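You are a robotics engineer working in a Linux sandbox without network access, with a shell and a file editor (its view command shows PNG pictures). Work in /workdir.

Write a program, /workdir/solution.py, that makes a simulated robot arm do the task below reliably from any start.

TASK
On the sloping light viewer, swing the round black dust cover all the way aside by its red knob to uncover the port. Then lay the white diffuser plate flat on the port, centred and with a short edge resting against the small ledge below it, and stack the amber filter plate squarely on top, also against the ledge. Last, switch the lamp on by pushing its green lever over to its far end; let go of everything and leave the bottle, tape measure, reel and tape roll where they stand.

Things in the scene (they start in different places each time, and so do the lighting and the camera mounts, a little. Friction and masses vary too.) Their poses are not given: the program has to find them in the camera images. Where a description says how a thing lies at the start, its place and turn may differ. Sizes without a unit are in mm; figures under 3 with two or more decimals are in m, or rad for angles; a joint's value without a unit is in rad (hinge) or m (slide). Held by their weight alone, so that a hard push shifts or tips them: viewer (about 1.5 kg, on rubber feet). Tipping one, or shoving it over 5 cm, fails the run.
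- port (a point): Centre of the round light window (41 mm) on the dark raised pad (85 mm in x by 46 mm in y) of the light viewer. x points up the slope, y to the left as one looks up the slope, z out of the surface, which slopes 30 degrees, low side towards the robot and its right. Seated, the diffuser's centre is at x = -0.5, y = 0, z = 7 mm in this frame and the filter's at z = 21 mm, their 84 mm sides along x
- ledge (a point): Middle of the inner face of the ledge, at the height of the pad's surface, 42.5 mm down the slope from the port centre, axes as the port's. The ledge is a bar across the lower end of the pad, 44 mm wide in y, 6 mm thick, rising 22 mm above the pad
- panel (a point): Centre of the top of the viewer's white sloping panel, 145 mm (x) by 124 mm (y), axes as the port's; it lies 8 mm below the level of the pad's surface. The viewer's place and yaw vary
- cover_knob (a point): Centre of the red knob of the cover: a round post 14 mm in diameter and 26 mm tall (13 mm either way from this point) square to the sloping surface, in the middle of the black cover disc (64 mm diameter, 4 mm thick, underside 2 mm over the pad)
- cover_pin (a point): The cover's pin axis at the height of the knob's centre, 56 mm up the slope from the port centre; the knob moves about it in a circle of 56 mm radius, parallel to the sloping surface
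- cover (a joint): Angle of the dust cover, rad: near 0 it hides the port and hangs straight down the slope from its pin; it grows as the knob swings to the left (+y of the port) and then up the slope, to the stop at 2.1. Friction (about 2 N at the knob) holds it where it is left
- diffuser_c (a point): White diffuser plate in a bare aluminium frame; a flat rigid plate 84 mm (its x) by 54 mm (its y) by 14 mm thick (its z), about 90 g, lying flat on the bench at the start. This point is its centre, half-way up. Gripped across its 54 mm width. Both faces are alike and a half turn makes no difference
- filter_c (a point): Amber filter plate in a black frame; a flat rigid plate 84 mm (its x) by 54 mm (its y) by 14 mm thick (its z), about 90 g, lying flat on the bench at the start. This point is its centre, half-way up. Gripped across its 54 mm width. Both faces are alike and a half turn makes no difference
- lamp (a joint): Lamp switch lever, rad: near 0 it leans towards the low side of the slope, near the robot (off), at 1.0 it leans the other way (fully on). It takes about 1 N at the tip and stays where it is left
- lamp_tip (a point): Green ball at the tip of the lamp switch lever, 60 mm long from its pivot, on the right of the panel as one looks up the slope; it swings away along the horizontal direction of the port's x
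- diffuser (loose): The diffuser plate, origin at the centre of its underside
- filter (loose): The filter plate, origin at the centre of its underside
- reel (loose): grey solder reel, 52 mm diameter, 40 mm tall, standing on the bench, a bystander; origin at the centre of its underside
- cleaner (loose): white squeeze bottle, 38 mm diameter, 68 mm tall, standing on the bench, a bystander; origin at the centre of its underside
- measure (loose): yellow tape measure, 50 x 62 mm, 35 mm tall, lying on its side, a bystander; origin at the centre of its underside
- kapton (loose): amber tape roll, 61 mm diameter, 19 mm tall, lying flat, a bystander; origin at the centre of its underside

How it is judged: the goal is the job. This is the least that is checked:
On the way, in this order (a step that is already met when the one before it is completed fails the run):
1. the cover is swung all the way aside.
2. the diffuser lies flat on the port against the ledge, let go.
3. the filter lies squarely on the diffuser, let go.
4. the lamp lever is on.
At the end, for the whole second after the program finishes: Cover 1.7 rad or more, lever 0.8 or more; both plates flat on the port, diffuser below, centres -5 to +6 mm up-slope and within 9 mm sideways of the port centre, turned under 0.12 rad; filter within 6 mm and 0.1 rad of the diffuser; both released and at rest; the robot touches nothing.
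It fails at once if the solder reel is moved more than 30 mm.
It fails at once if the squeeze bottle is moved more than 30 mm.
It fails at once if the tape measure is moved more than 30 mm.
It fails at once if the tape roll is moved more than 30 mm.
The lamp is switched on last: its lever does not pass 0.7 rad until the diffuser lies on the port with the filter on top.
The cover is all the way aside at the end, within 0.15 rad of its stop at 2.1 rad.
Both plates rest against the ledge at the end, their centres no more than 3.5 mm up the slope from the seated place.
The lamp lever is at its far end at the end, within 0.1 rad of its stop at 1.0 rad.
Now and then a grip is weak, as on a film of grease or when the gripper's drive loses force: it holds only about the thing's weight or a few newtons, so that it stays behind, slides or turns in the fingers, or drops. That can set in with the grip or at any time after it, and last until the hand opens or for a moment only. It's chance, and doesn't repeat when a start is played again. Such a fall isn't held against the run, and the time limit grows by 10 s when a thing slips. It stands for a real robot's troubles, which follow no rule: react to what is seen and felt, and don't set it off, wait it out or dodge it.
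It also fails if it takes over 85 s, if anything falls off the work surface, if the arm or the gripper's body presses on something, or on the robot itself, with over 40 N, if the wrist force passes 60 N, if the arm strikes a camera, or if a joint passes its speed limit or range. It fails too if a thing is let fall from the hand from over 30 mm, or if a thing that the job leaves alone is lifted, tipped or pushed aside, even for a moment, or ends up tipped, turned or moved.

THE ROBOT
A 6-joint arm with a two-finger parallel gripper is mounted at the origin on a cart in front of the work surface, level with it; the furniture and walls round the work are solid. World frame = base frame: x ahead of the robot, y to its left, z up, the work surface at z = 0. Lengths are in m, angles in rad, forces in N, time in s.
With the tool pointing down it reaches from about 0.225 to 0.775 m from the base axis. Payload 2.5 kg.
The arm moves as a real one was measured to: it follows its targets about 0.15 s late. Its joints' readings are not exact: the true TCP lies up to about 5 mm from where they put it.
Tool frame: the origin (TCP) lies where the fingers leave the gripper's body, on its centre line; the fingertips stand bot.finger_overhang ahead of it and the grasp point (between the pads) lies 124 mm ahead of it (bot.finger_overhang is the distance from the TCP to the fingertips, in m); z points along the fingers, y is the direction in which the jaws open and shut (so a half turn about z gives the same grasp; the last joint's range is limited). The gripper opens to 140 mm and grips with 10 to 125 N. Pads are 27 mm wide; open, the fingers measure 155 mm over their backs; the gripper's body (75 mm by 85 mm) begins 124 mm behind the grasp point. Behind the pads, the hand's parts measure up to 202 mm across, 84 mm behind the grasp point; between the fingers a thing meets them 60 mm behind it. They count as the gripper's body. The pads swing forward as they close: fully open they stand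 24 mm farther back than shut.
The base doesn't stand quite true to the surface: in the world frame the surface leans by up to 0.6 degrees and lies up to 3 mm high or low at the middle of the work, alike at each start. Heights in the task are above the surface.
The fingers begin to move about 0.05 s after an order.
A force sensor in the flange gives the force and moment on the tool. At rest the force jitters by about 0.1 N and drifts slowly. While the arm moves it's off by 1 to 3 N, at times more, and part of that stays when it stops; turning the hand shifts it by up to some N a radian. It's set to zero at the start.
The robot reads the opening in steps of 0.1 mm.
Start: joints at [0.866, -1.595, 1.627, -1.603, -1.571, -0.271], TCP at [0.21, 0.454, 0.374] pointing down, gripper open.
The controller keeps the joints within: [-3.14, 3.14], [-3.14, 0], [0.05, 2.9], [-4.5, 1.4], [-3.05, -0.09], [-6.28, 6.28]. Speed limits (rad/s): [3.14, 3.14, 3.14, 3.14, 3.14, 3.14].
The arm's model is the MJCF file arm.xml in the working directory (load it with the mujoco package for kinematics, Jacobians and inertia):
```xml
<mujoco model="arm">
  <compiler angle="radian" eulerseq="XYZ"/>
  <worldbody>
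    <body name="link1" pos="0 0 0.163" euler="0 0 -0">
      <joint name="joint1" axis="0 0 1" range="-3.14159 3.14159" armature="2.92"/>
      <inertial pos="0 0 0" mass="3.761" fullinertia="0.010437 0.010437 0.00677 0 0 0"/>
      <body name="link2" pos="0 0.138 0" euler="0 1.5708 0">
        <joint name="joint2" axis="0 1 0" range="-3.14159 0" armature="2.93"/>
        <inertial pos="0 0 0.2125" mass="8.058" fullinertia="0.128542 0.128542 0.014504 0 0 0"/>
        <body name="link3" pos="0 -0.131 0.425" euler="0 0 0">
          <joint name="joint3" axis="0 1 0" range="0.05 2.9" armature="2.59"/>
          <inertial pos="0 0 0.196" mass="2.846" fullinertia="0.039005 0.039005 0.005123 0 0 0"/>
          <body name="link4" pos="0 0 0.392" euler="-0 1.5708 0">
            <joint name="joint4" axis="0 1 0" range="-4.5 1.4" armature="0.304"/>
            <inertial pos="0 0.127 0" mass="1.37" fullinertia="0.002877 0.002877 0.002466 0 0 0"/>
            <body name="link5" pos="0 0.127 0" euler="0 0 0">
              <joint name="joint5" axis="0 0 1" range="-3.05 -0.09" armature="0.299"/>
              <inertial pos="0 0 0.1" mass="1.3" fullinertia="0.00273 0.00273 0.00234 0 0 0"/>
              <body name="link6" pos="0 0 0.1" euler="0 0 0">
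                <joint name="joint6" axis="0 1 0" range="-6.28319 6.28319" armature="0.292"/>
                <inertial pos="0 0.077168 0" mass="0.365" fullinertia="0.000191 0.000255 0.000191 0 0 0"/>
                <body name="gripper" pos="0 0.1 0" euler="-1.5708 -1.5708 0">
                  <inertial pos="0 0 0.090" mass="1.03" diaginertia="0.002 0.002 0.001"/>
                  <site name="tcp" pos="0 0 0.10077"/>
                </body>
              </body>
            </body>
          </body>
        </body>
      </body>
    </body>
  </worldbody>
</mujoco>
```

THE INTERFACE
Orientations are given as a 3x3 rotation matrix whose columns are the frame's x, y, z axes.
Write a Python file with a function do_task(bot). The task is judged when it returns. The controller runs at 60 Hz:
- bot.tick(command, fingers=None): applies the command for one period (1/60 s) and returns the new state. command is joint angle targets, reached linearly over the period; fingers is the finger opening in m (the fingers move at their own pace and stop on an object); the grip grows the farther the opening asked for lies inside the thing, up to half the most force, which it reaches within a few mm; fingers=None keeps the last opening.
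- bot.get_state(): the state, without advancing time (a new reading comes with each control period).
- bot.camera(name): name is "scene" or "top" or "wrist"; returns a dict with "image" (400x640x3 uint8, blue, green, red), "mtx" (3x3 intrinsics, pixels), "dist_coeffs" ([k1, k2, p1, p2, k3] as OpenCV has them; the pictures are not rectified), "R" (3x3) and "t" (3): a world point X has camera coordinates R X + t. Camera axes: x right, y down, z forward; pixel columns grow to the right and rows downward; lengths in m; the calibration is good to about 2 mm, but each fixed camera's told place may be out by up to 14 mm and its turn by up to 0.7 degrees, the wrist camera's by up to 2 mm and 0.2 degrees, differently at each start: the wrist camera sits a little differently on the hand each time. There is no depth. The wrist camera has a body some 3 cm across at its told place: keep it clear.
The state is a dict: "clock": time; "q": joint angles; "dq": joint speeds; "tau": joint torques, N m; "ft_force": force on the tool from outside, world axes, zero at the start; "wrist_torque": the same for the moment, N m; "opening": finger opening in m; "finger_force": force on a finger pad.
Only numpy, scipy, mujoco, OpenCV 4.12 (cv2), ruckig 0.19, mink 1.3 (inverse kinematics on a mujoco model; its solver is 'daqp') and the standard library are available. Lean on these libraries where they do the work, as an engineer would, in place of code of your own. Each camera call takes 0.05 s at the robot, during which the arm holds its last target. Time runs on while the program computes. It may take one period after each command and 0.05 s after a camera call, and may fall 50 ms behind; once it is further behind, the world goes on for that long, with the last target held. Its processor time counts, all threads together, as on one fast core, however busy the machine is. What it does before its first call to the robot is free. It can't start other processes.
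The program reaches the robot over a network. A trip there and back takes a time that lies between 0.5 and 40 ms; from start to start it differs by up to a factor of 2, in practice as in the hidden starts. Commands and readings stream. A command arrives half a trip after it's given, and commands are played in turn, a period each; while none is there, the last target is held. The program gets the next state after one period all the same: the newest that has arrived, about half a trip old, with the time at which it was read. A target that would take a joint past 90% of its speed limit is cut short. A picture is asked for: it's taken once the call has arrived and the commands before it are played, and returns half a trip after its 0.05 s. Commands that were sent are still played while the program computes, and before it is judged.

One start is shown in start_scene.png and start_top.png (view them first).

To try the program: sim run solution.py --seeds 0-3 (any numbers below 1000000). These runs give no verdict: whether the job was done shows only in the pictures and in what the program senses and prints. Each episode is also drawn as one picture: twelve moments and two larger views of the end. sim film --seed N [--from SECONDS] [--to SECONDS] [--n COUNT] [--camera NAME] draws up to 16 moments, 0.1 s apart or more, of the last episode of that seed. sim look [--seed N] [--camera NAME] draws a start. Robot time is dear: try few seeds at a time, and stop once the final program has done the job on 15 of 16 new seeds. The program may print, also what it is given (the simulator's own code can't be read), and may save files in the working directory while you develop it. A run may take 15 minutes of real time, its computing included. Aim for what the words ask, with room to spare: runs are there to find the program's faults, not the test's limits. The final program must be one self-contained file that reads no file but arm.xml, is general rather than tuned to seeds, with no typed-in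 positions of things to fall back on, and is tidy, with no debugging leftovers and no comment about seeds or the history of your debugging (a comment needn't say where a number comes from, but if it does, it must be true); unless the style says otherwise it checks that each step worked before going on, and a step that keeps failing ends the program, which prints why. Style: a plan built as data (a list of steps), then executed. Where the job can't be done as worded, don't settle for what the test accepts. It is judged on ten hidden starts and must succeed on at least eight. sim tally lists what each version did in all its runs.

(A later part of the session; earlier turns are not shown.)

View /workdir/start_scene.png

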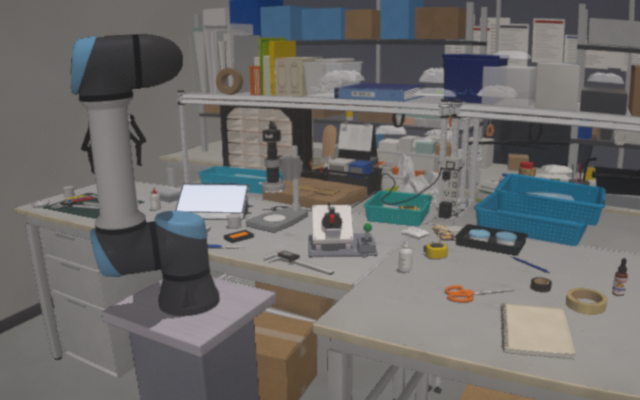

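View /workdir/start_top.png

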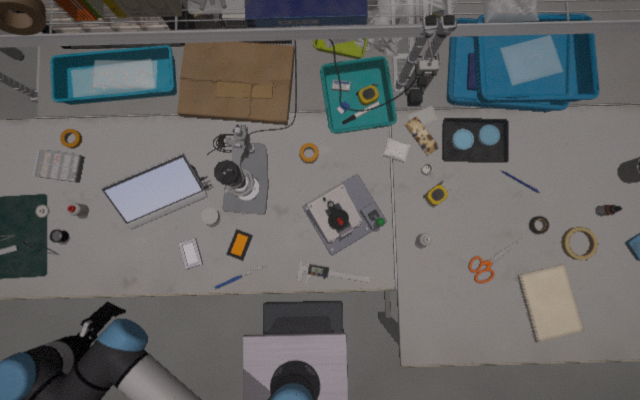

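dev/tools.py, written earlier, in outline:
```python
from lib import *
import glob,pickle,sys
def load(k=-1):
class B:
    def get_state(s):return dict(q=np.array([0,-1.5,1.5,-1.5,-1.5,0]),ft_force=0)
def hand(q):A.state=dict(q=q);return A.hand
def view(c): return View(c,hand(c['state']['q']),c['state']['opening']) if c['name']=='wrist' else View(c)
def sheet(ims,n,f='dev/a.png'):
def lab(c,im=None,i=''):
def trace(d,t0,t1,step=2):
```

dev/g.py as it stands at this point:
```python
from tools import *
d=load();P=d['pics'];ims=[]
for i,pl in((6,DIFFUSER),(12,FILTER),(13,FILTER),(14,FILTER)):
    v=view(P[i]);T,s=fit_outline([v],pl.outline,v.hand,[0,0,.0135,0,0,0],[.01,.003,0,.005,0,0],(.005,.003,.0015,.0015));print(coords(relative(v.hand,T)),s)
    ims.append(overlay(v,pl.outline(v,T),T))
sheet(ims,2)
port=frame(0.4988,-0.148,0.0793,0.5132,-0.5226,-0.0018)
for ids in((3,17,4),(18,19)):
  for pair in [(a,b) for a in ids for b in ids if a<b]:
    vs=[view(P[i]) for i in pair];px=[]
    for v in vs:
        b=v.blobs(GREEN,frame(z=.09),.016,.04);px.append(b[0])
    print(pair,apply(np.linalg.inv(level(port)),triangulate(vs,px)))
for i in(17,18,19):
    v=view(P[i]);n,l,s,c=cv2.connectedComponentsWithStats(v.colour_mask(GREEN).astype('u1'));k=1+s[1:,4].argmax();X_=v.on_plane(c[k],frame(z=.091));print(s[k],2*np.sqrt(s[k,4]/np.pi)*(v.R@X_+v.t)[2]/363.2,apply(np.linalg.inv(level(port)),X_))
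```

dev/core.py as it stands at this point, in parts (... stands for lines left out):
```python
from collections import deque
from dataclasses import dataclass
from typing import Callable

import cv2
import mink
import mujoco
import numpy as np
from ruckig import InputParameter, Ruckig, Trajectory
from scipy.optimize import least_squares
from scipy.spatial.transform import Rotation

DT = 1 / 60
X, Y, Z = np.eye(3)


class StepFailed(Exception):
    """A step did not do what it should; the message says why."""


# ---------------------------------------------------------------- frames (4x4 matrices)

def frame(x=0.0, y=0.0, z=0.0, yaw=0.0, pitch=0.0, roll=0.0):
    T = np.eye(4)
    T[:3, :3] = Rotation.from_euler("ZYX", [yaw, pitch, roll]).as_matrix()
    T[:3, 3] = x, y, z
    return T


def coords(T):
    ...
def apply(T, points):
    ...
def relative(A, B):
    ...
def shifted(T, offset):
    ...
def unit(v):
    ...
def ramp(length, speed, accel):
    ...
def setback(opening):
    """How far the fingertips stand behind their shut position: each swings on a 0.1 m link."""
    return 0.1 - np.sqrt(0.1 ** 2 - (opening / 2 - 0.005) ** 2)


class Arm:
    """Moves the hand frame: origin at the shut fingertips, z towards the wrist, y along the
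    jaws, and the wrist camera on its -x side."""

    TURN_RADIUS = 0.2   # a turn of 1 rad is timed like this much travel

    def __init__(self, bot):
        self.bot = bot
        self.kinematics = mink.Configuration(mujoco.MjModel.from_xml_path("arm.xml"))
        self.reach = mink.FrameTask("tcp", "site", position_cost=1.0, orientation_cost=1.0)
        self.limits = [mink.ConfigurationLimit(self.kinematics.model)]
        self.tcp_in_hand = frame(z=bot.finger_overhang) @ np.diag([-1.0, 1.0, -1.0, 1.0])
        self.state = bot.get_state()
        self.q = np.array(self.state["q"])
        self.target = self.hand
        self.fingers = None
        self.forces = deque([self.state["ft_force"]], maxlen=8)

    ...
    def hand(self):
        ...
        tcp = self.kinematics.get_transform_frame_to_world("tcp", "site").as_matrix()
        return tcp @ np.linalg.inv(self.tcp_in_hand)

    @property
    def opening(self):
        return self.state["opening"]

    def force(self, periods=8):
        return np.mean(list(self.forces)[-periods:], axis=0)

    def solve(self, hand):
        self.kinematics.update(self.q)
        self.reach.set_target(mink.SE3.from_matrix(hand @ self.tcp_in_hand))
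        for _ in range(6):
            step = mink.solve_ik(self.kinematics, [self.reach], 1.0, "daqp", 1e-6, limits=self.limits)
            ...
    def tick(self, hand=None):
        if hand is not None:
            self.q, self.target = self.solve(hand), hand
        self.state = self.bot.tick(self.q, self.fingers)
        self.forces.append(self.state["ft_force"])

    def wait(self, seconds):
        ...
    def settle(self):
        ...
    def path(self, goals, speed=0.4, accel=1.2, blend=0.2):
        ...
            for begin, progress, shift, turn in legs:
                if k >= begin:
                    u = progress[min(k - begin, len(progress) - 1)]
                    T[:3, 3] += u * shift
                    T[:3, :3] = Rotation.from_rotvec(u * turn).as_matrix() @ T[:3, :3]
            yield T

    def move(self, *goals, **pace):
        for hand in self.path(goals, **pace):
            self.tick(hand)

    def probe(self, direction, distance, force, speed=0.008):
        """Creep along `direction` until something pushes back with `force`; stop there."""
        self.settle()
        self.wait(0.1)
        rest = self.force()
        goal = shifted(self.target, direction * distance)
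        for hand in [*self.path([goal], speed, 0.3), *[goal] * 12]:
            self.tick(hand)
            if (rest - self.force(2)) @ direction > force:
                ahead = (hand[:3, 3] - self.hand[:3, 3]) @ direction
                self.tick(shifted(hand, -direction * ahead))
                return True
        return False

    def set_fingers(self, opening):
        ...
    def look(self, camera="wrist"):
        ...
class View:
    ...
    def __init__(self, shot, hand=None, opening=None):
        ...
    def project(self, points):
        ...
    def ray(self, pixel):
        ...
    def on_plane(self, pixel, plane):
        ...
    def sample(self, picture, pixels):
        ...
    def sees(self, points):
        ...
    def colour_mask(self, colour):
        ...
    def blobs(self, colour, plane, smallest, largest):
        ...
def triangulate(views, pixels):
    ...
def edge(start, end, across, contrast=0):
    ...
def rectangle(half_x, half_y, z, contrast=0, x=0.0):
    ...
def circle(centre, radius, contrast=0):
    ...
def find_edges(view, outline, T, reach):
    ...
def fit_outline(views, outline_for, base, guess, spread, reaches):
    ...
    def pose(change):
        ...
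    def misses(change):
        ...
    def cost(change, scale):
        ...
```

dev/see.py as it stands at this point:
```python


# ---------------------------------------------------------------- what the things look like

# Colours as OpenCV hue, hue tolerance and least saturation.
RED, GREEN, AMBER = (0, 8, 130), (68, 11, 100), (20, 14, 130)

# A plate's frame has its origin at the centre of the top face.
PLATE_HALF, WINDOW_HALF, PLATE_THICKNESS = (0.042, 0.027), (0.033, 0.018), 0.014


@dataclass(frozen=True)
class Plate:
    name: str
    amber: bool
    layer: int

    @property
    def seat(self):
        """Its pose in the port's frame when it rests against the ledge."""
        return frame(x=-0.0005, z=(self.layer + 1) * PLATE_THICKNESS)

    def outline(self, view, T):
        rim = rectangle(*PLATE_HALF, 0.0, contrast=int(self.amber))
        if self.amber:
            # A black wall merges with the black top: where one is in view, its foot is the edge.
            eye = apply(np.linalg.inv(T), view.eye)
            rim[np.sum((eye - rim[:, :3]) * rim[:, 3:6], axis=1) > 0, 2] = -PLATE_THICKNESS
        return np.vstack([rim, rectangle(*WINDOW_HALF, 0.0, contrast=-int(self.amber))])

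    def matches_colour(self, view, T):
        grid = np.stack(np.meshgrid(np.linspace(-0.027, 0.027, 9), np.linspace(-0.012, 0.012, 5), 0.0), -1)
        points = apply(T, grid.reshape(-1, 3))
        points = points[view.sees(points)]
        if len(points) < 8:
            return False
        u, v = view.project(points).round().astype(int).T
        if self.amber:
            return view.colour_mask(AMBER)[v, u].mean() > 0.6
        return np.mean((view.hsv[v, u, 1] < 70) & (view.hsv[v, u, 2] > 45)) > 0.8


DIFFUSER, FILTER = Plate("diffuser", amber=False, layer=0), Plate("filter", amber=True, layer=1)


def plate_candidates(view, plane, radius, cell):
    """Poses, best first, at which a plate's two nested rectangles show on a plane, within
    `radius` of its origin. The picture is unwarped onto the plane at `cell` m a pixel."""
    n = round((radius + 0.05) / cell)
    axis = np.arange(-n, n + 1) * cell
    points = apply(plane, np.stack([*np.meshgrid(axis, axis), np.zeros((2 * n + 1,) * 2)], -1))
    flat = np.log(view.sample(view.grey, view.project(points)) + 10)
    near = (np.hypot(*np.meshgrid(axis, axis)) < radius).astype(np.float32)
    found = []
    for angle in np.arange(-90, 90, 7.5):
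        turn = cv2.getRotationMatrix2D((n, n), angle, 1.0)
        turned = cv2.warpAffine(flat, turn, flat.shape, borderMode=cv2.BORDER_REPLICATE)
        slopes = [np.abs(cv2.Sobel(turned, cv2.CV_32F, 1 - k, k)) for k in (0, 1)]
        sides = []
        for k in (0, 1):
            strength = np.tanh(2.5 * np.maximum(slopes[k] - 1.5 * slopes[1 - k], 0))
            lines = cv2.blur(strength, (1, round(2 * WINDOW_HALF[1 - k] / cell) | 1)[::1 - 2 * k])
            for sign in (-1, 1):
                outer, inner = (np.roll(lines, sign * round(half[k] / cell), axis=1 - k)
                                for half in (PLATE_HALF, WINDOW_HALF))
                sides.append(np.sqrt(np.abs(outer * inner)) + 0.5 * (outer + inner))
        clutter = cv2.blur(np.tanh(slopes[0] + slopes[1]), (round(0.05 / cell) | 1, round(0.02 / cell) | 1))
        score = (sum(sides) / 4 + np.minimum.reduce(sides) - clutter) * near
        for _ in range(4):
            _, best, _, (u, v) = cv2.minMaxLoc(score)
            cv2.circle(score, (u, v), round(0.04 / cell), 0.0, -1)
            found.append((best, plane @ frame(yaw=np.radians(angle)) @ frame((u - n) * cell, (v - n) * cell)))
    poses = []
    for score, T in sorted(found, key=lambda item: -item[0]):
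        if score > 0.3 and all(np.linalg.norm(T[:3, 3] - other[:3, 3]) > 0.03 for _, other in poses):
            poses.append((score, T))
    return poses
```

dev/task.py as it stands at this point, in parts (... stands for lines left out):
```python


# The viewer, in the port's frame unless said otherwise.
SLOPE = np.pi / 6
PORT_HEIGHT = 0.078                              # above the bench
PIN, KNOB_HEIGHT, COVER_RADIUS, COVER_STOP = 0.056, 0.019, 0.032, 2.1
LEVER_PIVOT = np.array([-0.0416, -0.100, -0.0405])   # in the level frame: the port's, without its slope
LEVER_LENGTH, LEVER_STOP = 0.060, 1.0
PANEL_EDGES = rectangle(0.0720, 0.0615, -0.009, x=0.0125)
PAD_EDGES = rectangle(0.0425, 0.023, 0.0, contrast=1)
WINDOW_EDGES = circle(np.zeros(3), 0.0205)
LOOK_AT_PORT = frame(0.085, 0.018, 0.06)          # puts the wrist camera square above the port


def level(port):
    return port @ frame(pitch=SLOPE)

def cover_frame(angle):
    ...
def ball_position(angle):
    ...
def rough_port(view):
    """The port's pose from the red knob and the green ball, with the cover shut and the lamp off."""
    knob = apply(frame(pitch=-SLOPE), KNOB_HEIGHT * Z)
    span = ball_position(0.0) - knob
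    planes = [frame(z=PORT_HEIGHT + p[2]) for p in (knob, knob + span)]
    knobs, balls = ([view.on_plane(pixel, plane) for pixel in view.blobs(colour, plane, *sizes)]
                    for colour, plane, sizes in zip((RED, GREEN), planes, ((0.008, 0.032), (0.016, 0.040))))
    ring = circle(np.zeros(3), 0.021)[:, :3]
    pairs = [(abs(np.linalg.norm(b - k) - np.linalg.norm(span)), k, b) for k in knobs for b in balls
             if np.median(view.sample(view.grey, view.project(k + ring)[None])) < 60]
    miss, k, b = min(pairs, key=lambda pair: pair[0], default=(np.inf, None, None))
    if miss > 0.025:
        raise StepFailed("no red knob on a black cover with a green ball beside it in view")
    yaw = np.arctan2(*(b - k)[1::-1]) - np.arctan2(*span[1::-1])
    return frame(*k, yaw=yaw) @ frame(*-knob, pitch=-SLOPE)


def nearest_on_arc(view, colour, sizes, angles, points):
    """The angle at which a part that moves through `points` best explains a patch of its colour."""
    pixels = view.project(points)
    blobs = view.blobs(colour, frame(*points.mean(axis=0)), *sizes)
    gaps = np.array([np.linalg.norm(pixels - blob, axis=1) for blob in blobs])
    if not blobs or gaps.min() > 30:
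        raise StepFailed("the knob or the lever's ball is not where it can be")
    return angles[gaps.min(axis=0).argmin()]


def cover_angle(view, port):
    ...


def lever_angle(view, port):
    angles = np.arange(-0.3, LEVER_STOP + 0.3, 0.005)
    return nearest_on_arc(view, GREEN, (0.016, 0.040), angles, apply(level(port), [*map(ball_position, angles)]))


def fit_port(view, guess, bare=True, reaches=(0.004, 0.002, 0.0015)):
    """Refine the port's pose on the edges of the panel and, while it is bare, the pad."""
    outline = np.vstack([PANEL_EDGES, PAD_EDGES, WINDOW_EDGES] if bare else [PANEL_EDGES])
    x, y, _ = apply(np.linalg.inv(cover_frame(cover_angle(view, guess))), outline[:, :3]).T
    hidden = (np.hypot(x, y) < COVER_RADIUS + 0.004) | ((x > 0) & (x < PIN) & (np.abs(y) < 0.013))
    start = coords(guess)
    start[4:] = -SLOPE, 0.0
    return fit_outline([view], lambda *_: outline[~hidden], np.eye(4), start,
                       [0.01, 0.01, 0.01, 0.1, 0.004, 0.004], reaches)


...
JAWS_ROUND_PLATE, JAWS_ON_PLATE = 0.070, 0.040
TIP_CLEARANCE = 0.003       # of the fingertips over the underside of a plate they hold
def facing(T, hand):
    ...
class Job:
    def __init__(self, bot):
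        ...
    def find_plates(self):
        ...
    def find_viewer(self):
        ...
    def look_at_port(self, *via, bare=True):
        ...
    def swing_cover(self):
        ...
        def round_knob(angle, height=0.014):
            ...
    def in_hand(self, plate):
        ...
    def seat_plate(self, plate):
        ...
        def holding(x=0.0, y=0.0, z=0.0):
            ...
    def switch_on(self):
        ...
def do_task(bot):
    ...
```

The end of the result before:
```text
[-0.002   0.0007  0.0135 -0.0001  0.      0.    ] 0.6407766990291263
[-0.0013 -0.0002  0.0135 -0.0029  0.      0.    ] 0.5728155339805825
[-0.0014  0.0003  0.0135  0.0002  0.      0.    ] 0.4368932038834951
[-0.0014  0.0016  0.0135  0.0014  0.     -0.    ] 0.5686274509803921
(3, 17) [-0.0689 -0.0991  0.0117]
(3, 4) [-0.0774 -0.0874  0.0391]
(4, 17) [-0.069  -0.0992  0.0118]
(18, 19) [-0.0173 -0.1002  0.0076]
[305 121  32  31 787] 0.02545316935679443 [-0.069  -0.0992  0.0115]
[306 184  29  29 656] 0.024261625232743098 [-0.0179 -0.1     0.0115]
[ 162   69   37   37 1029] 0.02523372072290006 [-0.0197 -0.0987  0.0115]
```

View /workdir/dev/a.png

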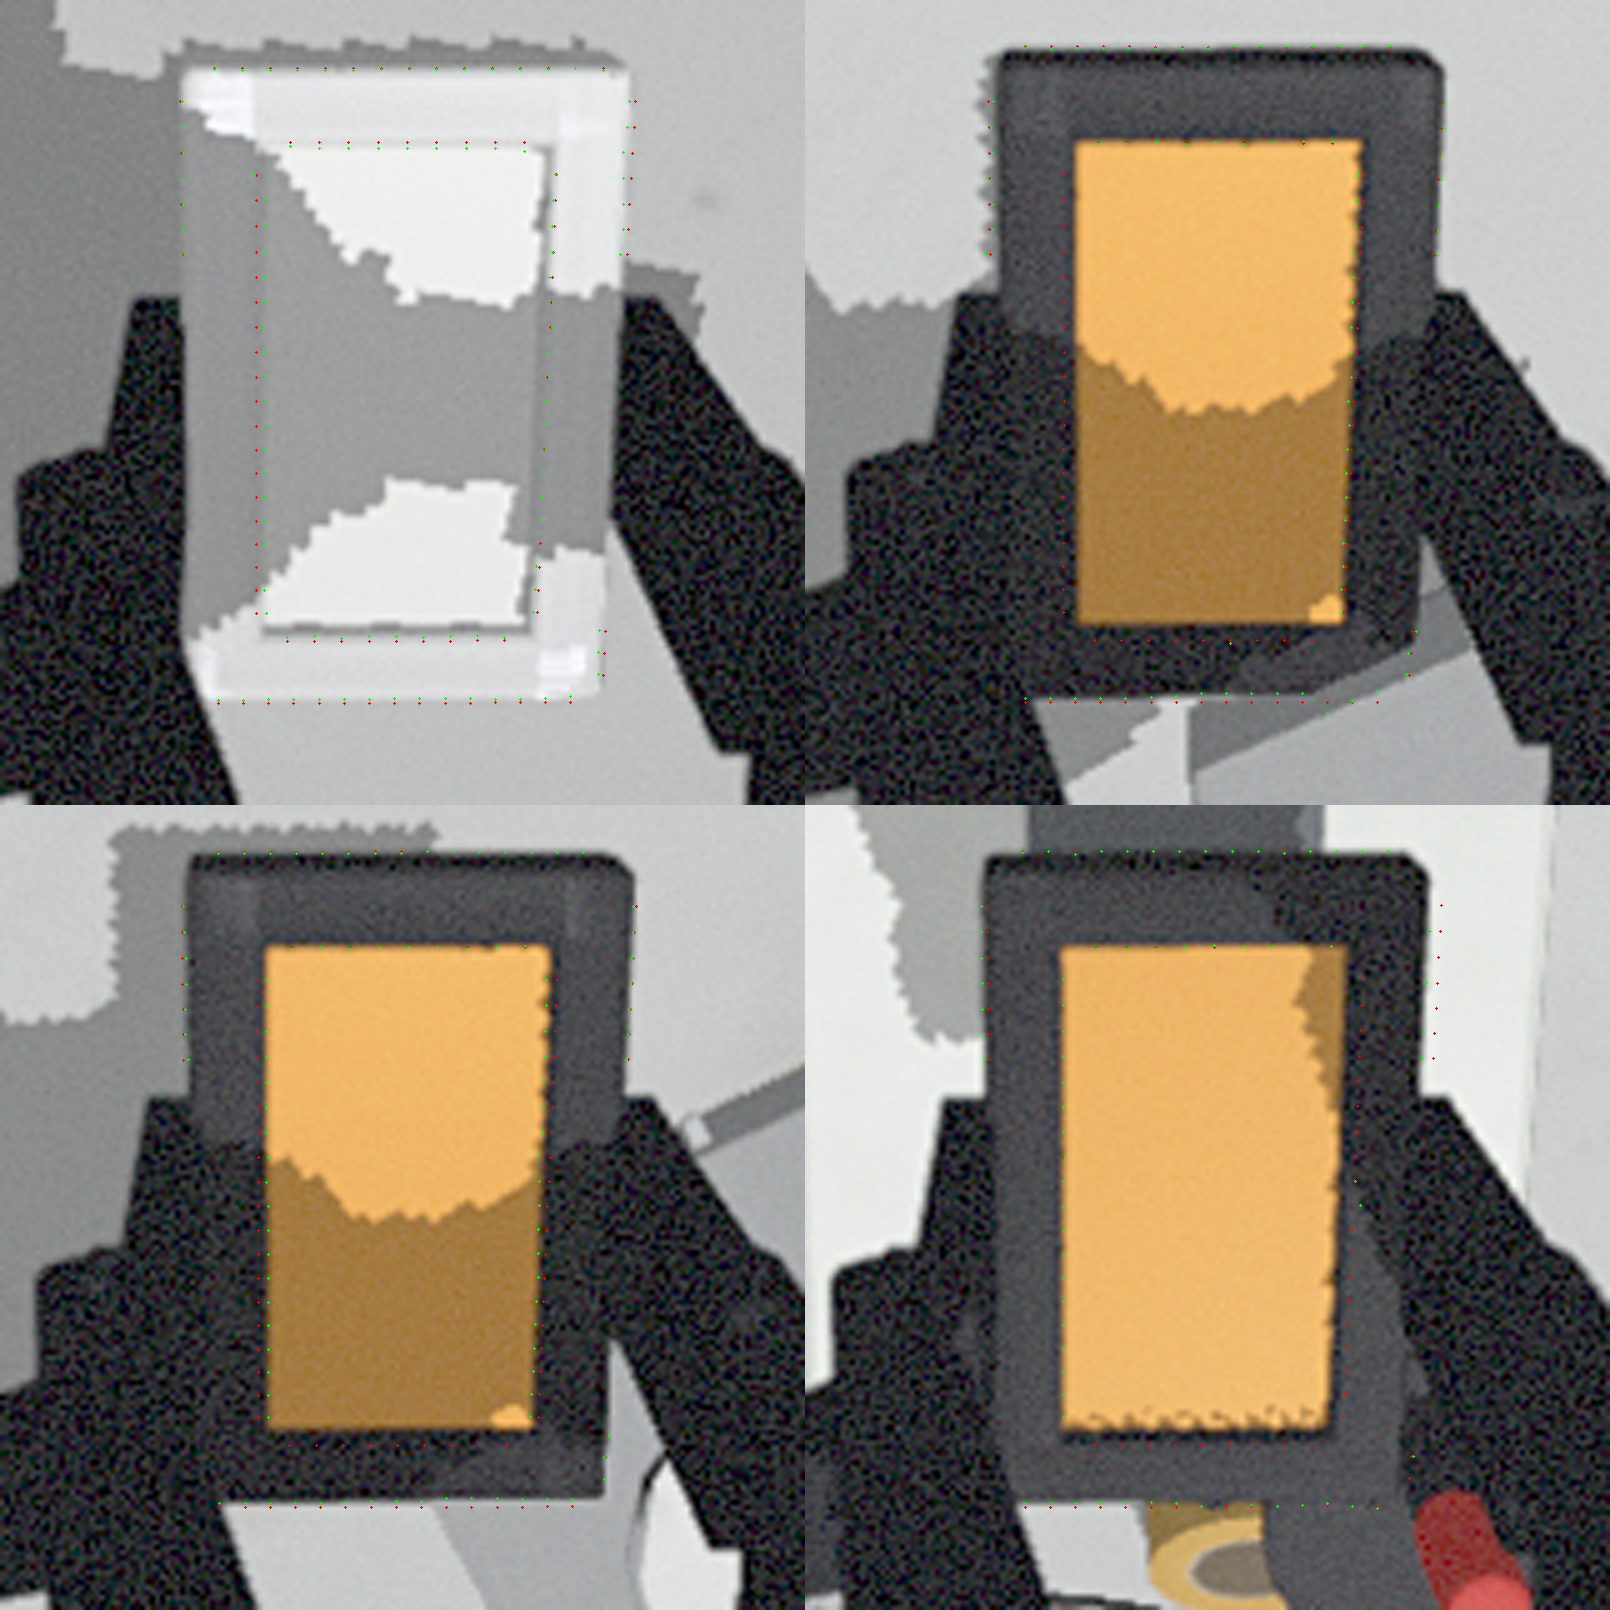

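```bash
cd /workdir; cat > dev/g.py <<'E'
from tools import *
d=load();P=d['pics']
def model(pl,k,v,T):
    eye=apply(np.linalg.inv(T),v.eye)
    rim=rectangle(.042,.027,0,int(pl.amber));win=rectangle(.033,.018,0,-1)
    rim[:,:3]-=rim[:,3:6]*k[0]
    win[:,:3]-=win[:,3:6]*[k[1],k[2],0]
    if pl.amber: rim[np.sum((eye-rim[:,:3])*rim[:,3:6],1)>0,2]=-.014
    win[np.sum((eye-win[:,:3])*win[:,3:6],1)<0,2]=-k[3]
    return np.vstack([rim,win])
for pl,ids,T0 in((FILTER,(1,11,12,3,4),[0.487,0.1124,0.0099,-0.5868]),(FILTER,(1,11,12),[0.487,0.1124,0.0099,-0.5868]),(DIFFUSER,(1,5,6,7),[0.4213,0.3155,0.0076,0.1924])):
    vs=[view(P[i]) for i in ids];x=np.r_[T0[2],.0005,.0005,.0005,.002,np.tile(np.array(T0)[[0,1,3]],len(vs))]
    Ts=lambda x:[frame(x[5+3*j],x[6+3*j],x[0],x[7+3*j]) for j in range(len(vs))]
    for reach in(.005,.003,.002,.002):
        E=[];
        for v,T in zip(vs,Ts(x)):
            o=model(pl,x[1:5],v,T);m=v.sees(apply(T,o[:,:3]));E.append((m,find_edges(v,o,T,reach)))
        def f(x):
            return np.concatenate([(((v.project(apply(T,model(pl,x[1:5],v,T)[m,:3]))-e[1])*e[2]).sum(1))[e[3]] for v,T,(m,e) in zip(vs,Ts(x),E)])
        r=least_squares(f,x,loss='cauchy',f_scale=.5,x_scale=1e-3);x=r.x
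    print(pl.name,x*1e3,np.median(abs(r.fun)))
print(coords(hand(P[12]['state']['q'])),coords(hand(P[6]['state']['q'])))
E
python dev/g.py
```

```text
filter [  11.6715    0.1914    0.5191    0.79      2.3784  487.9368  112.1568 -589.196   486.4291  112.5644 -586.9546  486.5772  113.6293 -578.7458  485.148   111.8508
 -581.151   485.2959  111.7039 -583.6822] 0.22554788600729797
filter [  10.8062    0.0053    0.2558    0.7187    2.5235  488.1921  112.1459 -590.0949  486.7033  112.4601 -585.933   486.9207  113.4787 -578.1211] 0.22961126030921525
diffuser [ 15.2684   0.9856   1.5981   1.6083   2.4466 421.8311 310.4249 186.0359 419.0762 314.214  187.2363 417.7686 315.0428 195.1393 418.8133 315.1061 192.9487] 0.21814544677163236
[ 0.4872  0.1124 -0.0001 -0.5868 -0.0004  0.0003] [ 0.4214  0.3156 -0.0018  0.1924 -0.0004  0.0001]
```

```bash
cd /workdir; python - <<'E'
core=open('dev/core.py').read(); see=open('dev/see.py').read()
def rep(s,a,b):
    assert s.count(a)==1,a
    return s.replace(a,b)
core='''"""Uncover the light viewer's port, stack the diffuser and the filter on it, switch the lamp on.

The top camera gives rough places, the wrist camera fits outlines of the things to their edges,
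and the last millimetres to the bench, the pad, the ledge and the two stops are found by touch.
The job is the list of steps in make_plan(); each is checked, and tried again if it has not worked.
"""
'''+core
core=rep(core,"from typing import Callable","from functools import partial\nfrom typing import Callable")
core=rep(core,'''the message says why."""
''','''the message says why."""


class StepUndone(StepFailed):
    """The work of the step before has been disturbed."""
''')
core=rep(core,"    TURN_RADIUS = 0.2   # a turn of 1 rad is timed like this much travel\n","    TURN_RADIUS = 0.27    # a turn of 1 rad is timed like this much travel\n    MOMENT_ARM = 0.34     # sensed moment per newton sideways at the fingertips\n")
core=rep(core,'deque([self.state["ft_force"]], maxlen=8)','deque([self.state], maxlen=8)').replace("self.forces = ","self.recent = ")
core=rep(core,'self.forces.append(self.state["ft_force"])','self.recent.append(self.state)')
core=rep(core,'''    def force(self, periods=8):
        return np.mean(list(self.forces)[-periods:], axis=0)
''','''    def tip_force(self, periods):
        """Mean force on the fingertips. Its sideways part comes from the moment, which is steadier."""
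        states, axis = list(self.recent)[-periods:], self.target[:3, 2]
        force, moment = (np.mean([s[key] for s in states], axis=0) for key in ("ft_force", "wrist_torque"))
        return (force @ axis) * axis + np.cross(axis, moment) / self.MOMENT_ARM
''')
core=rep(core,'''    def move(self, *goals, **pace):
        for hand in self.path(goals, **pace):
            self.tick(hand)
''','''    def move(self, *goals, watch=lambda: None, **pace):
        """`watch` is called each period, and may raise to stop the move."""
        for hand in self.path(goals, **pace):
            self.tick(hand)
            watch()
''')
core=rep(core,"speed=0.008):","speed=0.007):")
core=rep(core,"rest = self.force()","rest = self.tip_force(6)")
core=rep(core,"self.force(2)","self.tip_force(2)")
see=rep(see,"PLATE_HALF, WINDOW_HALF, PLATE_THICKNESS = (0.042, 0.027), (0.033, 0.018), 0.014",
"PLATE_WIDTH, PLATE_THICKNESS = 0.054, 0.014\nRIM_HALF, WINDOW_HALF, WINDOW_RECESS = (0.0416, 0.0266), (0.0325, 0.0172), 0.0024")
a=see.index("        rim = rectangle(*PLATE_HALF");b=see.index("    def matches_colour")
see=see[:a]+'''        eye = apply(np.linalg.inv(T), view.eye)
        rim = rectangle(*RIM_HALF, 0.0, contrast=int(self.amber))
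        window = rectangle(*WINDOW_HALF, 0.0, contrast=-1)
        # Where a wall is in view and merges with the frame's top, its foot is the edge that shows.
        window[np.sum((eye - window[:, :3]) * window[:, 3:6], axis=1) < 0, 2] = -WINDOW_RECESS
        if self.amber:
            rim[np.sum((eye - rim[:, :3]) * rim[:, 3:6], axis=1) > 0, 2] = -PLATE_THICKNESS
        return np.vstack([rim, window])

    def fit(self, views, guess, spread):
        """The plate's pose near a guess, and how well the pictures bear it out (0 to 1)."""
        T, support = fit_outline(views, self.outline, guess, np.zeros(6), spread, (0.006, 0.003, 0.0015, 0.0015))
        return T, support * self.matches_colour(views[-1], T)

'''+see[b:]
see=see.replace("PLATE_HALF","RIM_HALF")
see=rep(see,"    return poses\n","    return [T for _, T in poses]\n")
open('dev/core.py','w').write(core);open('dev/see.py','w').write(see)

t=open('dev/task.py').read()
t=t[:t.index("def fit_port(")]
t=rep(t,"np.array([-0.0416, -0.100, -0.0405])","np.array([-0.046, -0.100, -0.0445])")
t=rep(t,"LEVER_LENGTH, LEVER_STOP = 0.060, 1.0","LEVER_LENGTH, BALL_RADIUS, LEVER_STOP = 0.060, 0.012, 1.0")
t=rep(t,"span = ball_position(0.0) - knob","span = ball_position(0.1) - knob")
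t=rep(t,"gaps.min() > 30","gaps.min() > 20")
t+='''def fit_port(view, guess, cover, bare, reaches=(0.004, 0.002, 0.0015)):
    """Refine the port's pose on the edges of the panel and, while no plate is on it, the pad."""
    outline = np.vstack([PANEL_EDGES, PAD_EDGES, PORT_EDGES] if bare else [PANEL_EDGES])
    x, y, _ = apply(np.linalg.inv(cover_frame(cover)), outline[:, :3]).T
    hidden = (np.hypot(x, y) < COVER_RADIUS + 0.004) | ((x > 0) & (x < PIN) & (np.abs(y) < 0.013))
    return fit_outline([view], lambda *_: outline[~hidden], np.eye(4), np.r_[coords(guess)[:4], -SLOPE, 0.0],
                       [0.01, 0.01, 0.01, 0.1, 0.004, 0.004], reaches)


# ---------------------------------------------------------------- the job

GOOD_FIT = 0.55                    # share of an outline that must lie on edges
OPEN, ROUND_PLATE, ON_PLATE = 0.140, 0.070, 0.040     # finger openings
PAD_HALF_WIDTH = 0.0135
TIP_CLEARANCE = 0.003              # of the fingertips above the underside of a plate they hold
PLATE_IN_HAND = frame(z=setback(PLATE_WIDTH) + PLATE_THICKNESS - TIP_CLEARANCE)
CLEAR_HEIGHT = 0.19                # the fingertips pass over the whole viewer at this height
BESIDE = 0.13                      # this far to the port's left, a held plate is clear of the viewer

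# How far a plate may be from a guess: x, y, z, yaw, pitch, roll.
LYING_FLAT = (0.01, 0.01, 0.005, 0.2, 0.005, 0.005)
LYING_ANYHOW = (0.01, 0.01, 0.02, 0.2, 0.2, 0.2)
AS_GRIPPED = (0.01, 0.003, 0.003, 0.005, 0.01, 0.005)
SLIPPED = (0.01, 0.003, 0.006, 0.005, 0.2, 0.005)


def best(fits):
    return max(fits, key=lambda fit: fit[1], default=(None, 0.0))


def raised(T, height):
    return shifted(T, max(height - T[2, 3], 0.0) * Z)


def tilt(T):
    return np.arccos(min(T[2, 2], 1.0))


def flat_on_bench(T):
    return tilt(T) < 0.06 and abs(T[2, 3] - PLATE_THICKNESS) < 0.014


class Job:
    def __init__(self, bot):
        self.arm = Arm(bot)
        self.port = None
        self.cover = 0.0
        self.lever_at_stop = False
        self.lying = {}        # plate: its pose, and the view that showed it
        self.last_near = {}    # plate: where to start looking when its pose is not known

    # ---- getting about

    def on_bench_side(self, T):
        return relative(level(self.port), T)[1, 3] > BESIDE - 0.02

    def travel(self, *goals):
        """Move the empty hand. Between viewer and bench it goes by the viewer's low side, which
        keeps it from the swung cover and from what stands at the back of the bench."""
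        if self.on_bench_side(self.arm.target) != self.on_bench_side(goals[0]):
            goals = (self.port @ frame(y=BESIDE, z=0.10), *goals)
        self.arm.move(*goals)

    def look_at_port(self, *via, bare=False):
        self.travel(*via, self.port @ LOOK_AT_PORT)
        view = self.arm.look()
        if bare:
            self.cover = cover_angle(view, self.port)
        port, support = fit_port(view, self.port, self.cover, bare)
        if support > GOOD_FIT:
            self.port = port
        elif bare:
            raise StepFailed("the viewer's outline does not match the picture")
        return view

    # ---- finding things

    def spot(self, view, plate, near, leaning):
        """The best pose for a plate in one view: flat on the bench or on the slope, or leaning."""
        def on(plane, radius, spread):
            found = [T for T in plate_candidates(view, plane, radius, 0.002) if plate.matches_colour(view, T)]
            return [plate.fit([view], T, spread) for T in found[:3]]

        fits = on(frame(*near[:2], PLATE_THICKNESS), 0.35, LYING_FLAT)
        if leaning:
            fits += on(self.port @ frame(z=PLATE_THICKNESS), 0.12, LYING_ANYHOW)
            if best(fits)[1] < GOOD_FIT + 0.15:
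                for yaw in np.arange(8) * np.pi / 4:
                    fits += on(level(self.port) @ frame(z=-0.04, yaw=yaw, pitch=0.45), 0.18, LYING_ANYHOW)
        return best(fits)

    def search(self, plates, near, leaning=False):
        """Look down from above a place, and if need be from either side of it, for these plates."""
        self.arm.fingers = OPEN
        for dx, dy in ((0.0, 0.0), (-0.07, -0.12), (-0.07, 0.12)):
            self.arm.move(raised(self.arm.target, CLEAR_HEIGHT), frame(near[0] + dx, near[1] + dy, 0.27, pitch=-0.17))
            view = self.arm.look()
            for plate in set(plates) - set(self.lying):
                T, support = self.spot(view, plate, near, leaning)
                if support > GOOD_FIT:
                    self.lying[plate] = T, view
            missing = [plate.name for plate in plates if plate not in self.lying]
            if not missing:
                return
        raise StepFailed(f"cannot see the {' or the '.join(missing)}")

    def find_plates(self):
        top = self.arm.look("top")
        self.port = rough_port(top)
        bench = frame(*self.port[:2, 3], PLATE_THICKNESS)
        amber = [T for T in plate_candidates(top, bench, 0.65, 0.003) if FILTER.matches_colour(top, T)]
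        if not amber:
            raise StepFailed("the top camera does not show the filter")
        self.search([DIFFUSER, FILTER], amber[0][:3, 3])

    def check_plates_found(self):
        if not all(flat_on_bench(T) for T, _ in self.lying.values()):
            self.lying.clear()
            raise StepFailed("what looks like a plate does not lie on the bench")
        return ", ".join(f"{plate.name} at {T[0, 3]:.3f}, {T[1, 3]:.3f}" for plate, (T, _) in self.lying.items())

    def find_viewer(self):
        self.travel(self.port @ LOOK_AT_PORT @ frame(z=0.07))
        view = self.arm.look()
        rough = rough_port(view)
        self.port, _ = best(fit_port(view, rough @ cover_frame(-cover), cover, True, (0.008, 0.004, 0.002, 0.0015))
                            for cover in (0.0, 0.1, 0.2))

    def check_viewer_found(self):
        self.look_at_port(bare=True)
        x, y, _, yaw, _, _ = coords(self.port)
        return f"port at {x:.3f}, {y:.3f}, yaw {yaw:.2f}"

    # ---- the cover

    def swing_cover(self):
        """The jaws stand loosely round the knob, so that it finds its own radius along the pads."""
        arm = self.arm

        def round_knob(angle, height=0.014):
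            return self.port @ cover_frame(angle) @ frame(z=height)

        arm.fingers = 0.036
        arm.move(round_knob(self.cover, 0.05))
        arm.move(round_knob(self.cover), speed=0.1)
        arm.set_fingers(0.019)
        sweep = COVER_STOP - 0.04 - self.cover
        for u in ramp(abs(sweep), 1.1, 3.0):
            arm.tick(round_knob(self.cover + u * sweep))
        arm.probe(arm.target[:3, 1], 0.010, 2.0)
        arm.set_fingers(0.036)
        arm.move(arm.target @ frame(z=0.04))

    def check_cover(self):
        self.arm.fingers = 0.10
        self.cover = cover_angle(self.look_at_port(bare=True), self.port)
        if self.cover < COVER_STOP - 0.07:
            raise StepFailed(f"the cover stands at {self.cover:.2f} rad")
        return f"at {self.cover:.2f} rad"

    # ---- the plates

    def holding(self):
        return self.arm.fingers == ON_PLATE and abs(self.arm.opening - PLATE_WIDTH) < 0.008

    def watch_grip(self, plate):
        self.last_near[plate] = self.arm.hand[:3, 3]
        if not self.holding():
            raise StepFailed(f"the {plate.name} slipped out of the fingers")

    def find_again(self, plate):
        near = self.last_near[plate]
        by_viewer = np.linalg.norm(near[:2] - self.port[:2, 3]) < 0.2
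        self.search([plate], near, leaning=by_viewer)
        off_stack = np.linalg.norm(relative(self.port, self.lying[plate][0])[:2, 3]) > 0.08
        if plate is FILTER and by_viewer and off_stack:
            try:
                self.check_plate(DIFFUSER)
            except StepFailed as why:
                raise StepUndone(why) from why

    def pick(self, plate):
        arm = self.arm
        T, first_view = self.lying.pop(plate)
        self.last_near[plate] = T[:3, 3]
        if tilt(T) > 0.7:
            raise StepFailed(f"the {plate.name} leans too steeply to be gripped")
        if T[0, 0] < 0:
            T = T @ frame(yaw=np.pi)      # keeps the wrist camera on the robot's side
        in_the_open = flat_on_bench(T) and self.on_bench_side(T)
        hover = T @ frame(z=0.045)
        arm.fingers = ROUND_PLATE
        self.travel(raised(hover, 0.11 if in_the_open else CLEAR_HEIGHT), hover)
        view = arm.look()
        if flat_on_bench(T):
            T, support = plate.fit([view], T, LYING_FLAT)
        else:
            T, support = plate.fit([first_view, view], T, LYING_ANYHOW)
        if support < GOOD_FIT - 0.1:
            raise StepFailed(f"the {plate.name} is not where it was seen")

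        # Fingertip heights above the plate's top: where the slow approach starts, and where it ends.
        advance = setback(ROUND_PLATE) - setback(PLATE_WIDTH)
        grip = TIP_CLEARANCE + advance - PLATE_THICKNESS
        start = -0.005 if in_the_open else 0.02
        end = -PLATE_THICKNESS - 0.008 if flat_on_bench(T) else grip
        arm.move(T @ frame(z=0.02), T @ frame(z=start - setback(ROUND_PLATE)), speed=0.1)
        if arm.probe(-T[:3, 2], start - end, 4.5, speed=0.007 if in_the_open else 0.011):
            arm.move(arm.target @ frame(z=TIP_CLEARANCE + advance))
            arm.wait(0.1)
        arm.set_fingers(ON_PLATE)
        if not self.holding() or arm.state["finger_force"] < 20:
            arm.set_fingers(ROUND_PLATE)
            arm.move(hover)
            self.lying[plate] = T, view
            raise StepFailed(f"no firm grip on the {plate.name}")

    def pose_in_hand(self, plate, before):
        view = self.arm.look()
        self.watch_grip(plate)
        T, support = plate.fit([view], view.hand @ before, AS_GRIPPED)
        if support < GOOD_FIT + 0.1:
            guesses = [frame(x, pitch=pitch) for x in (-0.024, -0.012, 0.0, 0.012) for pitch in (-0.35, 0.0, 0.35)]
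            other, its_support = best(plate.fit([view], view.hand @ PLATE_IN_HAND @ guess, SLIPPED) for guess in guesses)
            if its_support > support + 0.1:
                T, support = other, its_support
        return relative(view.hand, T) if support > GOOD_FIT - 0.15 else before

    def place(self, plate):
        """Carry the plate in low and a little up-slope of its seat, so that the ledge would catch
        it; lower it until it touches, slide it down until it meets the ledge, and let go."""
        arm, in_hand = self.arm, PLATE_IN_HAND
        watch = partial(self.watch_grip, plate)
        up_slope, _, normal = self.port[:3, :3].T

        def holding_at(y, z):
            return self.port @ frame(0.005, y, z) @ plate.seat @ np.linalg.inv(in_hand)

        if self.on_bench_side(arm.target):
            arm.move(shifted(arm.target, 0.06 * Z), holding_at(BESIDE, 0.025), watch=watch)
            in_hand = self.pose_in_hand(plate, in_hand)
            arm.move(holding_at(0.0, 0.015), watch=watch)
        else:
            lifted, above = arm.target @ frame(z=0.03), holding_at(0.0, 0.045)
            arm.move(lifted, raised(lifted, above[2, 3]), above, watch=watch)
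        in_hand = self.pose_in_hand(plate, in_hand)
        arm.move(holding_at(0.0, 0.005), speed=0.08, watch=watch)
        if arm.probe(-normal, 0.010, 4.0, speed=0.006):
            arm.move(shifted(arm.target, 0.0008 * normal))
        watch()
        arm.probe(-up_slope, 0.010, 2.0)
        arm.set_fingers(ROUND_PLATE)
        arm.move(arm.target @ frame(z=0.035))

    def seat_plate(self, plate):
        if not self.holding():
            if plate not in self.lying:
                self.find_again(plate)
            self.pick(plate)
        self.place(plate)

    def check_plate(self, plate):
        view = self.look_at_port()
        seat = self.port @ plate.seat
        self.last_near[plate] = seat[:3, 3]
        T, support = plate.fit([view], seat, LYING_FLAT)
        if support < GOOD_FIT:
            raise StepFailed(f"the {plate.name} does not lie flat on the port")
        x, y, z, yaw, _, _ = coords(relative(seat, T))
        offset = f"{1000 * x:.1f} mm up-slope, {1000 * y:.1f} mm left, {1000 * z:.1f} mm high, turned {yaw:.3f} rad"
        if abs(x) > 0.002 or abs(y) > 0.0025 or abs(z) > 0.007 or abs(yaw) > 0.04:
            self.lying[plate] = T, view
            raise StepFailed(f"the {plate.name} is off its seat: {offset}")
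        return offset

    # ---- the lamp

    def over_lever(self):
        return level(self.port) @ frame(*LEVER_PIVOT) @ frame(0.06, 0.018, 0.13)

    def push_lever(self):
        """Push the ball with the side of the shut fingers."""
        arm = self.arm

        def behind_ball(angle, gap):
            x, y, _ = ball_position(angle)
            return level(self.port) @ frame(x - BALL_RADIUS - PAD_HALF_WIDTH - gap, y,
                                            ball_position(LEVER_STOP)[2] - 0.007)

        arm.fingers = 0.0
        start = behind_ball(0.0, 0.008)
        arm.move(raised(start, CLEAR_HEIGHT), start @ frame(z=0.04))
        arm.move(start, speed=0.15)
        arm.move(behind_ball(LEVER_STOP, 0.006), speed=0.04)
        self.lever_at_stop = arm.probe(start[:3, 0], 0.014, 2.0)
        back = arm.target @ frame(x=-0.012)
        arm.move(back, raised(back, self.over_lever()[2, 3]), self.over_lever())

    def check_lever(self):
        angle = lever_angle(self.arm.look(), self.port)
        if not self.lever_at_stop or angle < LEVER_STOP - 0.08:
            raise StepFailed(f"the lever stands at {angle:.2f} rad; stop felt: {self.lever_at_stop}")
        return f"at {angle:.2f} rad"


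# ---------------------------------------------------------------- the plan

@dataclass(frozen=True)
class Step:
    name: str
    act: Callable[[], None]
    check: Callable[[], str]     # says what it found, or raises StepFailed
    tries: int


def make_plan(job):
    return [
        Step("find the plates", job.find_plates, job.check_plates_found, 2),
        Step("find the viewer", job.find_viewer, job.check_viewer_found, 3),
        Step("swing the cover aside", job.swing_cover, job.check_cover, 3),
        Step("seat the diffuser", partial(job.seat_plate, DIFFUSER), partial(job.check_plate, DIFFUSER), 5),
        Step("stack the filter", partial(job.seat_plate, FILTER), partial(job.check_plate, FILTER), 5),
        Step("switch the lamp on", job.push_lever, job.check_lever, 3),
    ]


def execute(plan):
    failures = [0] * len(plan)
    index = 0
    while index < len(plan):
        step = plan[index]
        try:
            step.act()
            print(f"{step.name}: done, {step.check()}")
            index += 1
        except StepFailed as why:
            failures[index] += 1
            print(f"{step.name}: {why}")
            if failures[index] == step.tries:
                print(f"Stopping: could not {step.name} in {step.tries} tries.")
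                return
            if isinstance(why, StepUndone):
                index -= 1


def do_task(bot):
    execute(make_plan(Job(bot)))
'''
t=t.replace("WINDOW_EDGES","PORT_EDGES")
open('solution.py','w').write(core+see+t)
E
cat >> dev/rec.py <<'E'
_fo=fit_outline
def fit_outline(views,of,base,guess,spread,reaches):
    T,s=_fo(views,of,base,guess,spread,reaches)
    nm=getattr(getattr(of,'__self__',None),'name','port')
    if VERBOSE and (s>.45 or len(views)>1 or spread[3]<.01 and spread[4]<.1): print('   fit',nm,coords(relative(views[0].hand,T) if spread[3]<.01 else T),'%.2f'%s)
    return T,s
_pr=Arm.probe
def probe(self,d,dist,f,**k):
    p=self.target[:3,3].copy();r=_pr(self,d,dist,f,**k)
    if VERBOSE: print('   probe',r,'%.1f of %.1f'%((self.target[:3,3]-p)@d*1e3,dist*1e3))
    return r
Arm.probe=probe
VERBOSE=True
E
cat > dev/build.sh <<'E'
cd /workdir; cp solution.py dev/lib.py; cat solution.py dev/rec.py > dev/run.py
E
sh dev/build.sh; cat > dev/g.py <<'E'
from tools import *
d=load();P=d['pics']
for i,pl in((6,DIFFUSER),(12,FILTER),(13,FILTER),(14,FILTER),(15,FILTER),(7,DIFFUSER),(8,DIFFUSER)):
    v=view(P[i])
    for sp in(AS_GRIPPED,SLIPPED):
        T,s=pl.fit([v],v.hand@PLATE_IN_HAND,sp);print(i,coords(relative(v.hand,T)),s)
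j=Job(B());j.port=rough_port(view(P[0]))
import time
for pl in(DIFFUSER,FILTER):
    t=time.time();T,s=j.spot(view(P[1]),pl,[.487,.11],False);print(coords(T),s,time.time()-t)
q=np.array([l[2]['dq'] for l in d['log']]);k=abs(q).max(1).argmax();print(d['log'][k][2]['clock'],q[k])
E
python dev/g.py
```

```text
6 [-0.0018  0.0005  0.0125  0.0011 -0.0025 -0.0008] 0.9320388349514563
6 [-0.0016  0.0007  0.0115  0.0009 -0.0154 -0.0006] 0.9514563106796117
12 [-0.0015  0.0007  0.0127  0.0033 -0.0004 -0.0008] 0.9313725490196079
12 [-0.0015  0.0007  0.0127  0.0031 -0.0006 -0.0008] 0.9215686274509803
13 [-0.0016  0.0006  0.0129  0.0034 -0.0002 -0.0007] 0.9901960784313726
13 [-0.0016  0.0006  0.0129  0.0033 -0.0011 -0.0007] 0.9901960784313726
14 [-0.0018  0.0006  0.0133  0.0019 -0.0045 -0.0007] 0.9411764705882353
14 [-0.0017  0.0007  0.0128  0.0012 -0.0129 -0.0005] 0.9509803921568627
15 [-0.0015  0.0007  0.0128  0.0023 -0.005  -0.0007] 0.8235294117647058
15 [-0.0014  0.0008  0.0122  0.0011 -0.0192 -0.0003] 0.8333333333333334
7 [ 0.0041  0.0006  0.0123 -0.0001  0.0012  0.0001] 0.17073170731707318
7 [ 0.0082  0.0004 -0.0008 -0.0004 -0.1117 -0.0003] 0.29411764705882354
8 [-0.0013 -0.      0.0152  0.0007 -0.0013 -0.0001] 0.3194444444444444
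8 [ 0.0005 -0.001   0.0106 -0.0004 -0.1414  0.0001] 0.3170731707317073
[ 0.4227  0.3142  0.0069  0.186  -0.     -0.0021] 0.9926470588235294 0.15589118003845215
[ 0.4875  0.1122  0.0133 -0.5897  0.0001 -0.0004] 0.9705882352941176 0.13478994369506836
28.575 [ 1.1441  1.2435 -1.1665  0.6444 -0.5636  2.8049]
```

```bash
cd /workdir; sim run dev/run.py --seeds 0-2
```

```text
seed 0: ran (50.58 s, 0.68 s of it while the program computed)
  peaks (forces smoothed over 0.04 s; joint_speed as a share of its limit): {'wrist_N': 14.44, 'joint_speed': 0.88}
  printed:
      2.5    fit filter [ 0.4875  0.1122  0.0134 -0.5892  0.0003 -0.0002] 0.98
      2.5    fit diffuser [ 0.4226  0.3143  0.0068  0.1835 -0.0002 -0.0022] 0.99
      2.5    fit diffuser [ 0.7613  0.1661  0.0128 -1.3728  0.0001 -0.0005] 0.49
      2.5 find the plates: done, filter at 0.487, 0.112, diffuser at 0.423, 0.314
      4.8    fit port [ 0.4991 -0.1484  0.079   0.504  -0.5234 -0.0004] 0.84
      4.8    fit port [ 0.4991 -0.1484  0.079   0.5042 -0.5234 -0.0003] 0.85
      4.8    fit port [ 0.4993 -0.1496  0.0786  0.5461 -0.5236 -0.0004] 0.66
      5.8    fit port [ 0.4986 -0.1478  0.0792  0.5071 -0.5225  0.0001] 0.83
      5.8 find the viewer: done, port at 0.499, -0.148, yaw 0.51
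     11.2    probe True 4.5 of 10.0
     14.2    fit port [ 0.4986 -0.148   0.0793  0.5102 -0.5223 -0.0018] 0.89
     14.2 swing the cover aside: done, at 2.11 rad
     16.9    fit diffuser [ 0.4205  0.315   0.0099  0.1886 -0.0009 -0.0026] 0.92
     19.4    probe True 7.5 of 17.0
     22.2    fit diffuser [-0.0002  0.0013  0.0112  0.0011 -0.0053 -0.001 ] 0.65
     22.2    fit diffuser [-0.0068  0.0013  0.0079 -0.0003 -0.0068 -0.0003] 0.66
     22.2    fit diffuser [-0.0093  0.0013  0.0089  0.0005  0.0355 -0.0005] 0.61
     22.2    fit diffuser [-0.0076  0.0013  0.0079  0.0013  0.0829  0.0001] 0.60
     22.2    fit diffuser [-0.0007  0.0014  0.0172  0.0011 -0.2441 -0.0002] 0.50
     22.2    fit diffuser [ 0.0005  0.0013  0.0086  0.0008 -0.0426 -0.0009] 0.70
     22.2    fit diffuser [0.0059 0.0015 0.0024 0.0027 0.3239 0.0003] 0.62
     22.2    fit diffuser [ 0.0112  0.0013  0.0088 -0.0007 -0.2398 -0.    ] 0.49
     22.2    fit diffuser [ 0.0115  0.0014  0.0058  0.0009 -0.1168 -0.0005] 0.61
     22.2    fit diffuser [0.0107 0.0015 0.005  0.0029 0.2362 0.0006] 0.53
     23.6    fit diffuser [-0.0001  0.0012  0.0106  0.0006 -0.0051 -0.0011] 0.83
     25.6    probe True 6.2 of 10.0
     26.9    probe True 4.4 of 10.0
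     28.7    fit port [ 0.4988 -0.1479  0.0788  0.5164 -0.5232 -0.0011] 0.88
     28.7    fit diffuser [ 0.492  -0.1525  0.0929  0.507  -0.5231  0.0034] 0.68
     28.7 seat the diffuser: done, 0.4 mm up-slope, -0.6 mm left, 2.3 mm high, turned -0.008 rad
     31.3    fit filter [ 0.4861  0.1127  0.013  -0.5893  0.0011 -0.0002] 0.91
     34.0    probe True 8.8 of 17.0
     36.7    fit filter [-0.0005  0.0008  0.0121  0.0013 -0.0025 -0.0007] 1.00
     37.9    fit filter [-0.0007  0.0007  0.0127  0.0025 -0.0075 -0.0012] 0.93
     39.5    probe True 3.4 of 10.0
     40.9    probe True 5.2 of 10.0
     42.6    fit port [ 0.4988 -0.1479  0.079   0.5169 -0.5235 -0.0011] 0.86
     42.6    fit filter [ 0.4857 -0.1561  0.1048  0.5065 -0.5234  0.004 ] 0.98
     42.6 stack the filter: done, -0.0 mm up-slope, -0.7 mm left, 2.0 mm high, turned -0.009 rad
     47.7    probe True 4.0 of 14.0
     49.2 switch the lamp on: done, at 1.00 rad
    dev/rec/1799220884447.pkl
seed 1: ran (6.49 s, 0.49 s of it while the program computed)
  peaks (forces smoothed over 0.04 s; joint_speed as a share of its limit): {'wrist_N': 1.98, 'joint_speed': 0.88}
  printed:
      2.5    fit diffuser [ 0.4811  0.2642  0.0076 -0.2061  0.0002 -0.0008] 0.55
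      2.5    fit filter [ 0.4797  0.0587  0.0173  0.0614  0.0006 -0.0003] 0.99
      2.5 find the plates: done, diffuser at 0.481, 0.264, filter at 0.480, 0.059
      4.9 find the viewer: no red knob on a black cover with a green ball beside it in view
      5.0 find the viewer: no red knob on a black cover with a green ball beside it in view
      5.1 find the viewer: no red knob on a black cover with a green ball beside it in view
      5.1 Stopping: could not find the viewer in 3 tries.
    dev/rec/1799220841728.pkl
seed 2: ran (50.14 s, 0.5 s of it while the program computed)
  peaks (forces smoothed over 0.04 s; joint_speed as a share of its limit): {'wrist_N': 16.09, 'joint_speed': 0.86}
  printed:
      2.5    fit filter [ 0.4466  0.1248  0.0123 -0.4531  0.0005 -0.    ] 1.00
      2.5    fit diffuser [ 0.4174  0.3417  0.0049 -0.3244 -0.0001 -0.0007] 0.96
      2.5 find the plates: done, filter at 0.447, 0.125, diffuser at 0.417, 0.342
      4.9    fit port [ 0.5483 -0.1891  0.0772  0.5292 -0.5239  0.0002] 0.83
      4.9    fit port [ 0.5483 -0.1892  0.0773  0.5289 -0.5239  0.0003] 0.85
      6.0    fit port [ 0.5474 -0.1892  0.0779  0.5287 -0.5244 -0.0003] 0.81
      6.0 find the viewer: done, port at 0.547, -0.189, yaw 0.53
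     11.4    probe True 4.3 of 10.0
     14.4    fit port [ 0.5473 -0.1894  0.0785  0.5357 -0.5248  0.0005] 0.87
     14.4 swing the cover aside: done, at 2.12 rad
     17.4    fit diffuser [ 0.4148  0.3393  0.0075 -0.3248 -0.0014 -0.0007] 0.92
     19.6    probe True 5.4 of 17.0
     22.5    fit diffuser [-0.0002  0.0011  0.011  -0.0004 -0.008  -0.001 ] 0.67
     23.8    fit diffuser [-0.0001  0.0011  0.0106 -0.0024 -0.0094 -0.001 ] 0.79
     25.6    probe True 4.8 of 10.0
     26.9    probe True 4.4 of 10.0
     28.6    fit port [ 0.5475 -0.189   0.0776  0.5402 -0.5235 -0.0009] 0.91
     28.6    fit diffuser [ 0.5411 -0.1934  0.0916  0.5274 -0.5233  0.0053] 0.78
     28.6 seat the diffuser: done, 0.8 mm up-slope, -0.5 mm left, 2.0 mm high, turned -0.011 rad
     31.2    fit filter [ 0.4452  0.1242  0.0122 -0.4522  0.0008  0.0001] 1.00
     33.8    probe True 8.0 of 17.0
     36.4    fit filter [-0.0005  0.0006  0.0118 -0.0011 -0.0018  0.0002] 1.00
     37.6    fit filter [-0.0005  0.0006  0.0117 -0.0016 -0.0012  0.0003] 0.92
     39.1    probe True 2.5 of 10.0
     40.5    probe True 4.9 of 10.0
     42.2    fit port [ 0.5474 -0.189   0.0783  0.5411 -0.524  -0.0011] 0.84
     42.2    fit filter [ 0.5339 -0.1973  0.1044  0.5317 -0.5238  0.0036] 0.99
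     42.2 stack the filter: done, -0.1 mm up-slope, -0.2 mm left, 2.5 mm high, turned -0.008 rad
     47.2    probe True 3.2 of 14.0
     48.8 switch the lamp on: done, at 0.99 rad
    dev/rec/1799220885753.pkl
seed 0 drawn, picture: /workdir/pics/film_6_0.png
seed 1 drawn, picture: /workdir/pics/film_6_1.png
seed 2 drawn, picture: /workdir/pics/film_6_2.png
3 run
```

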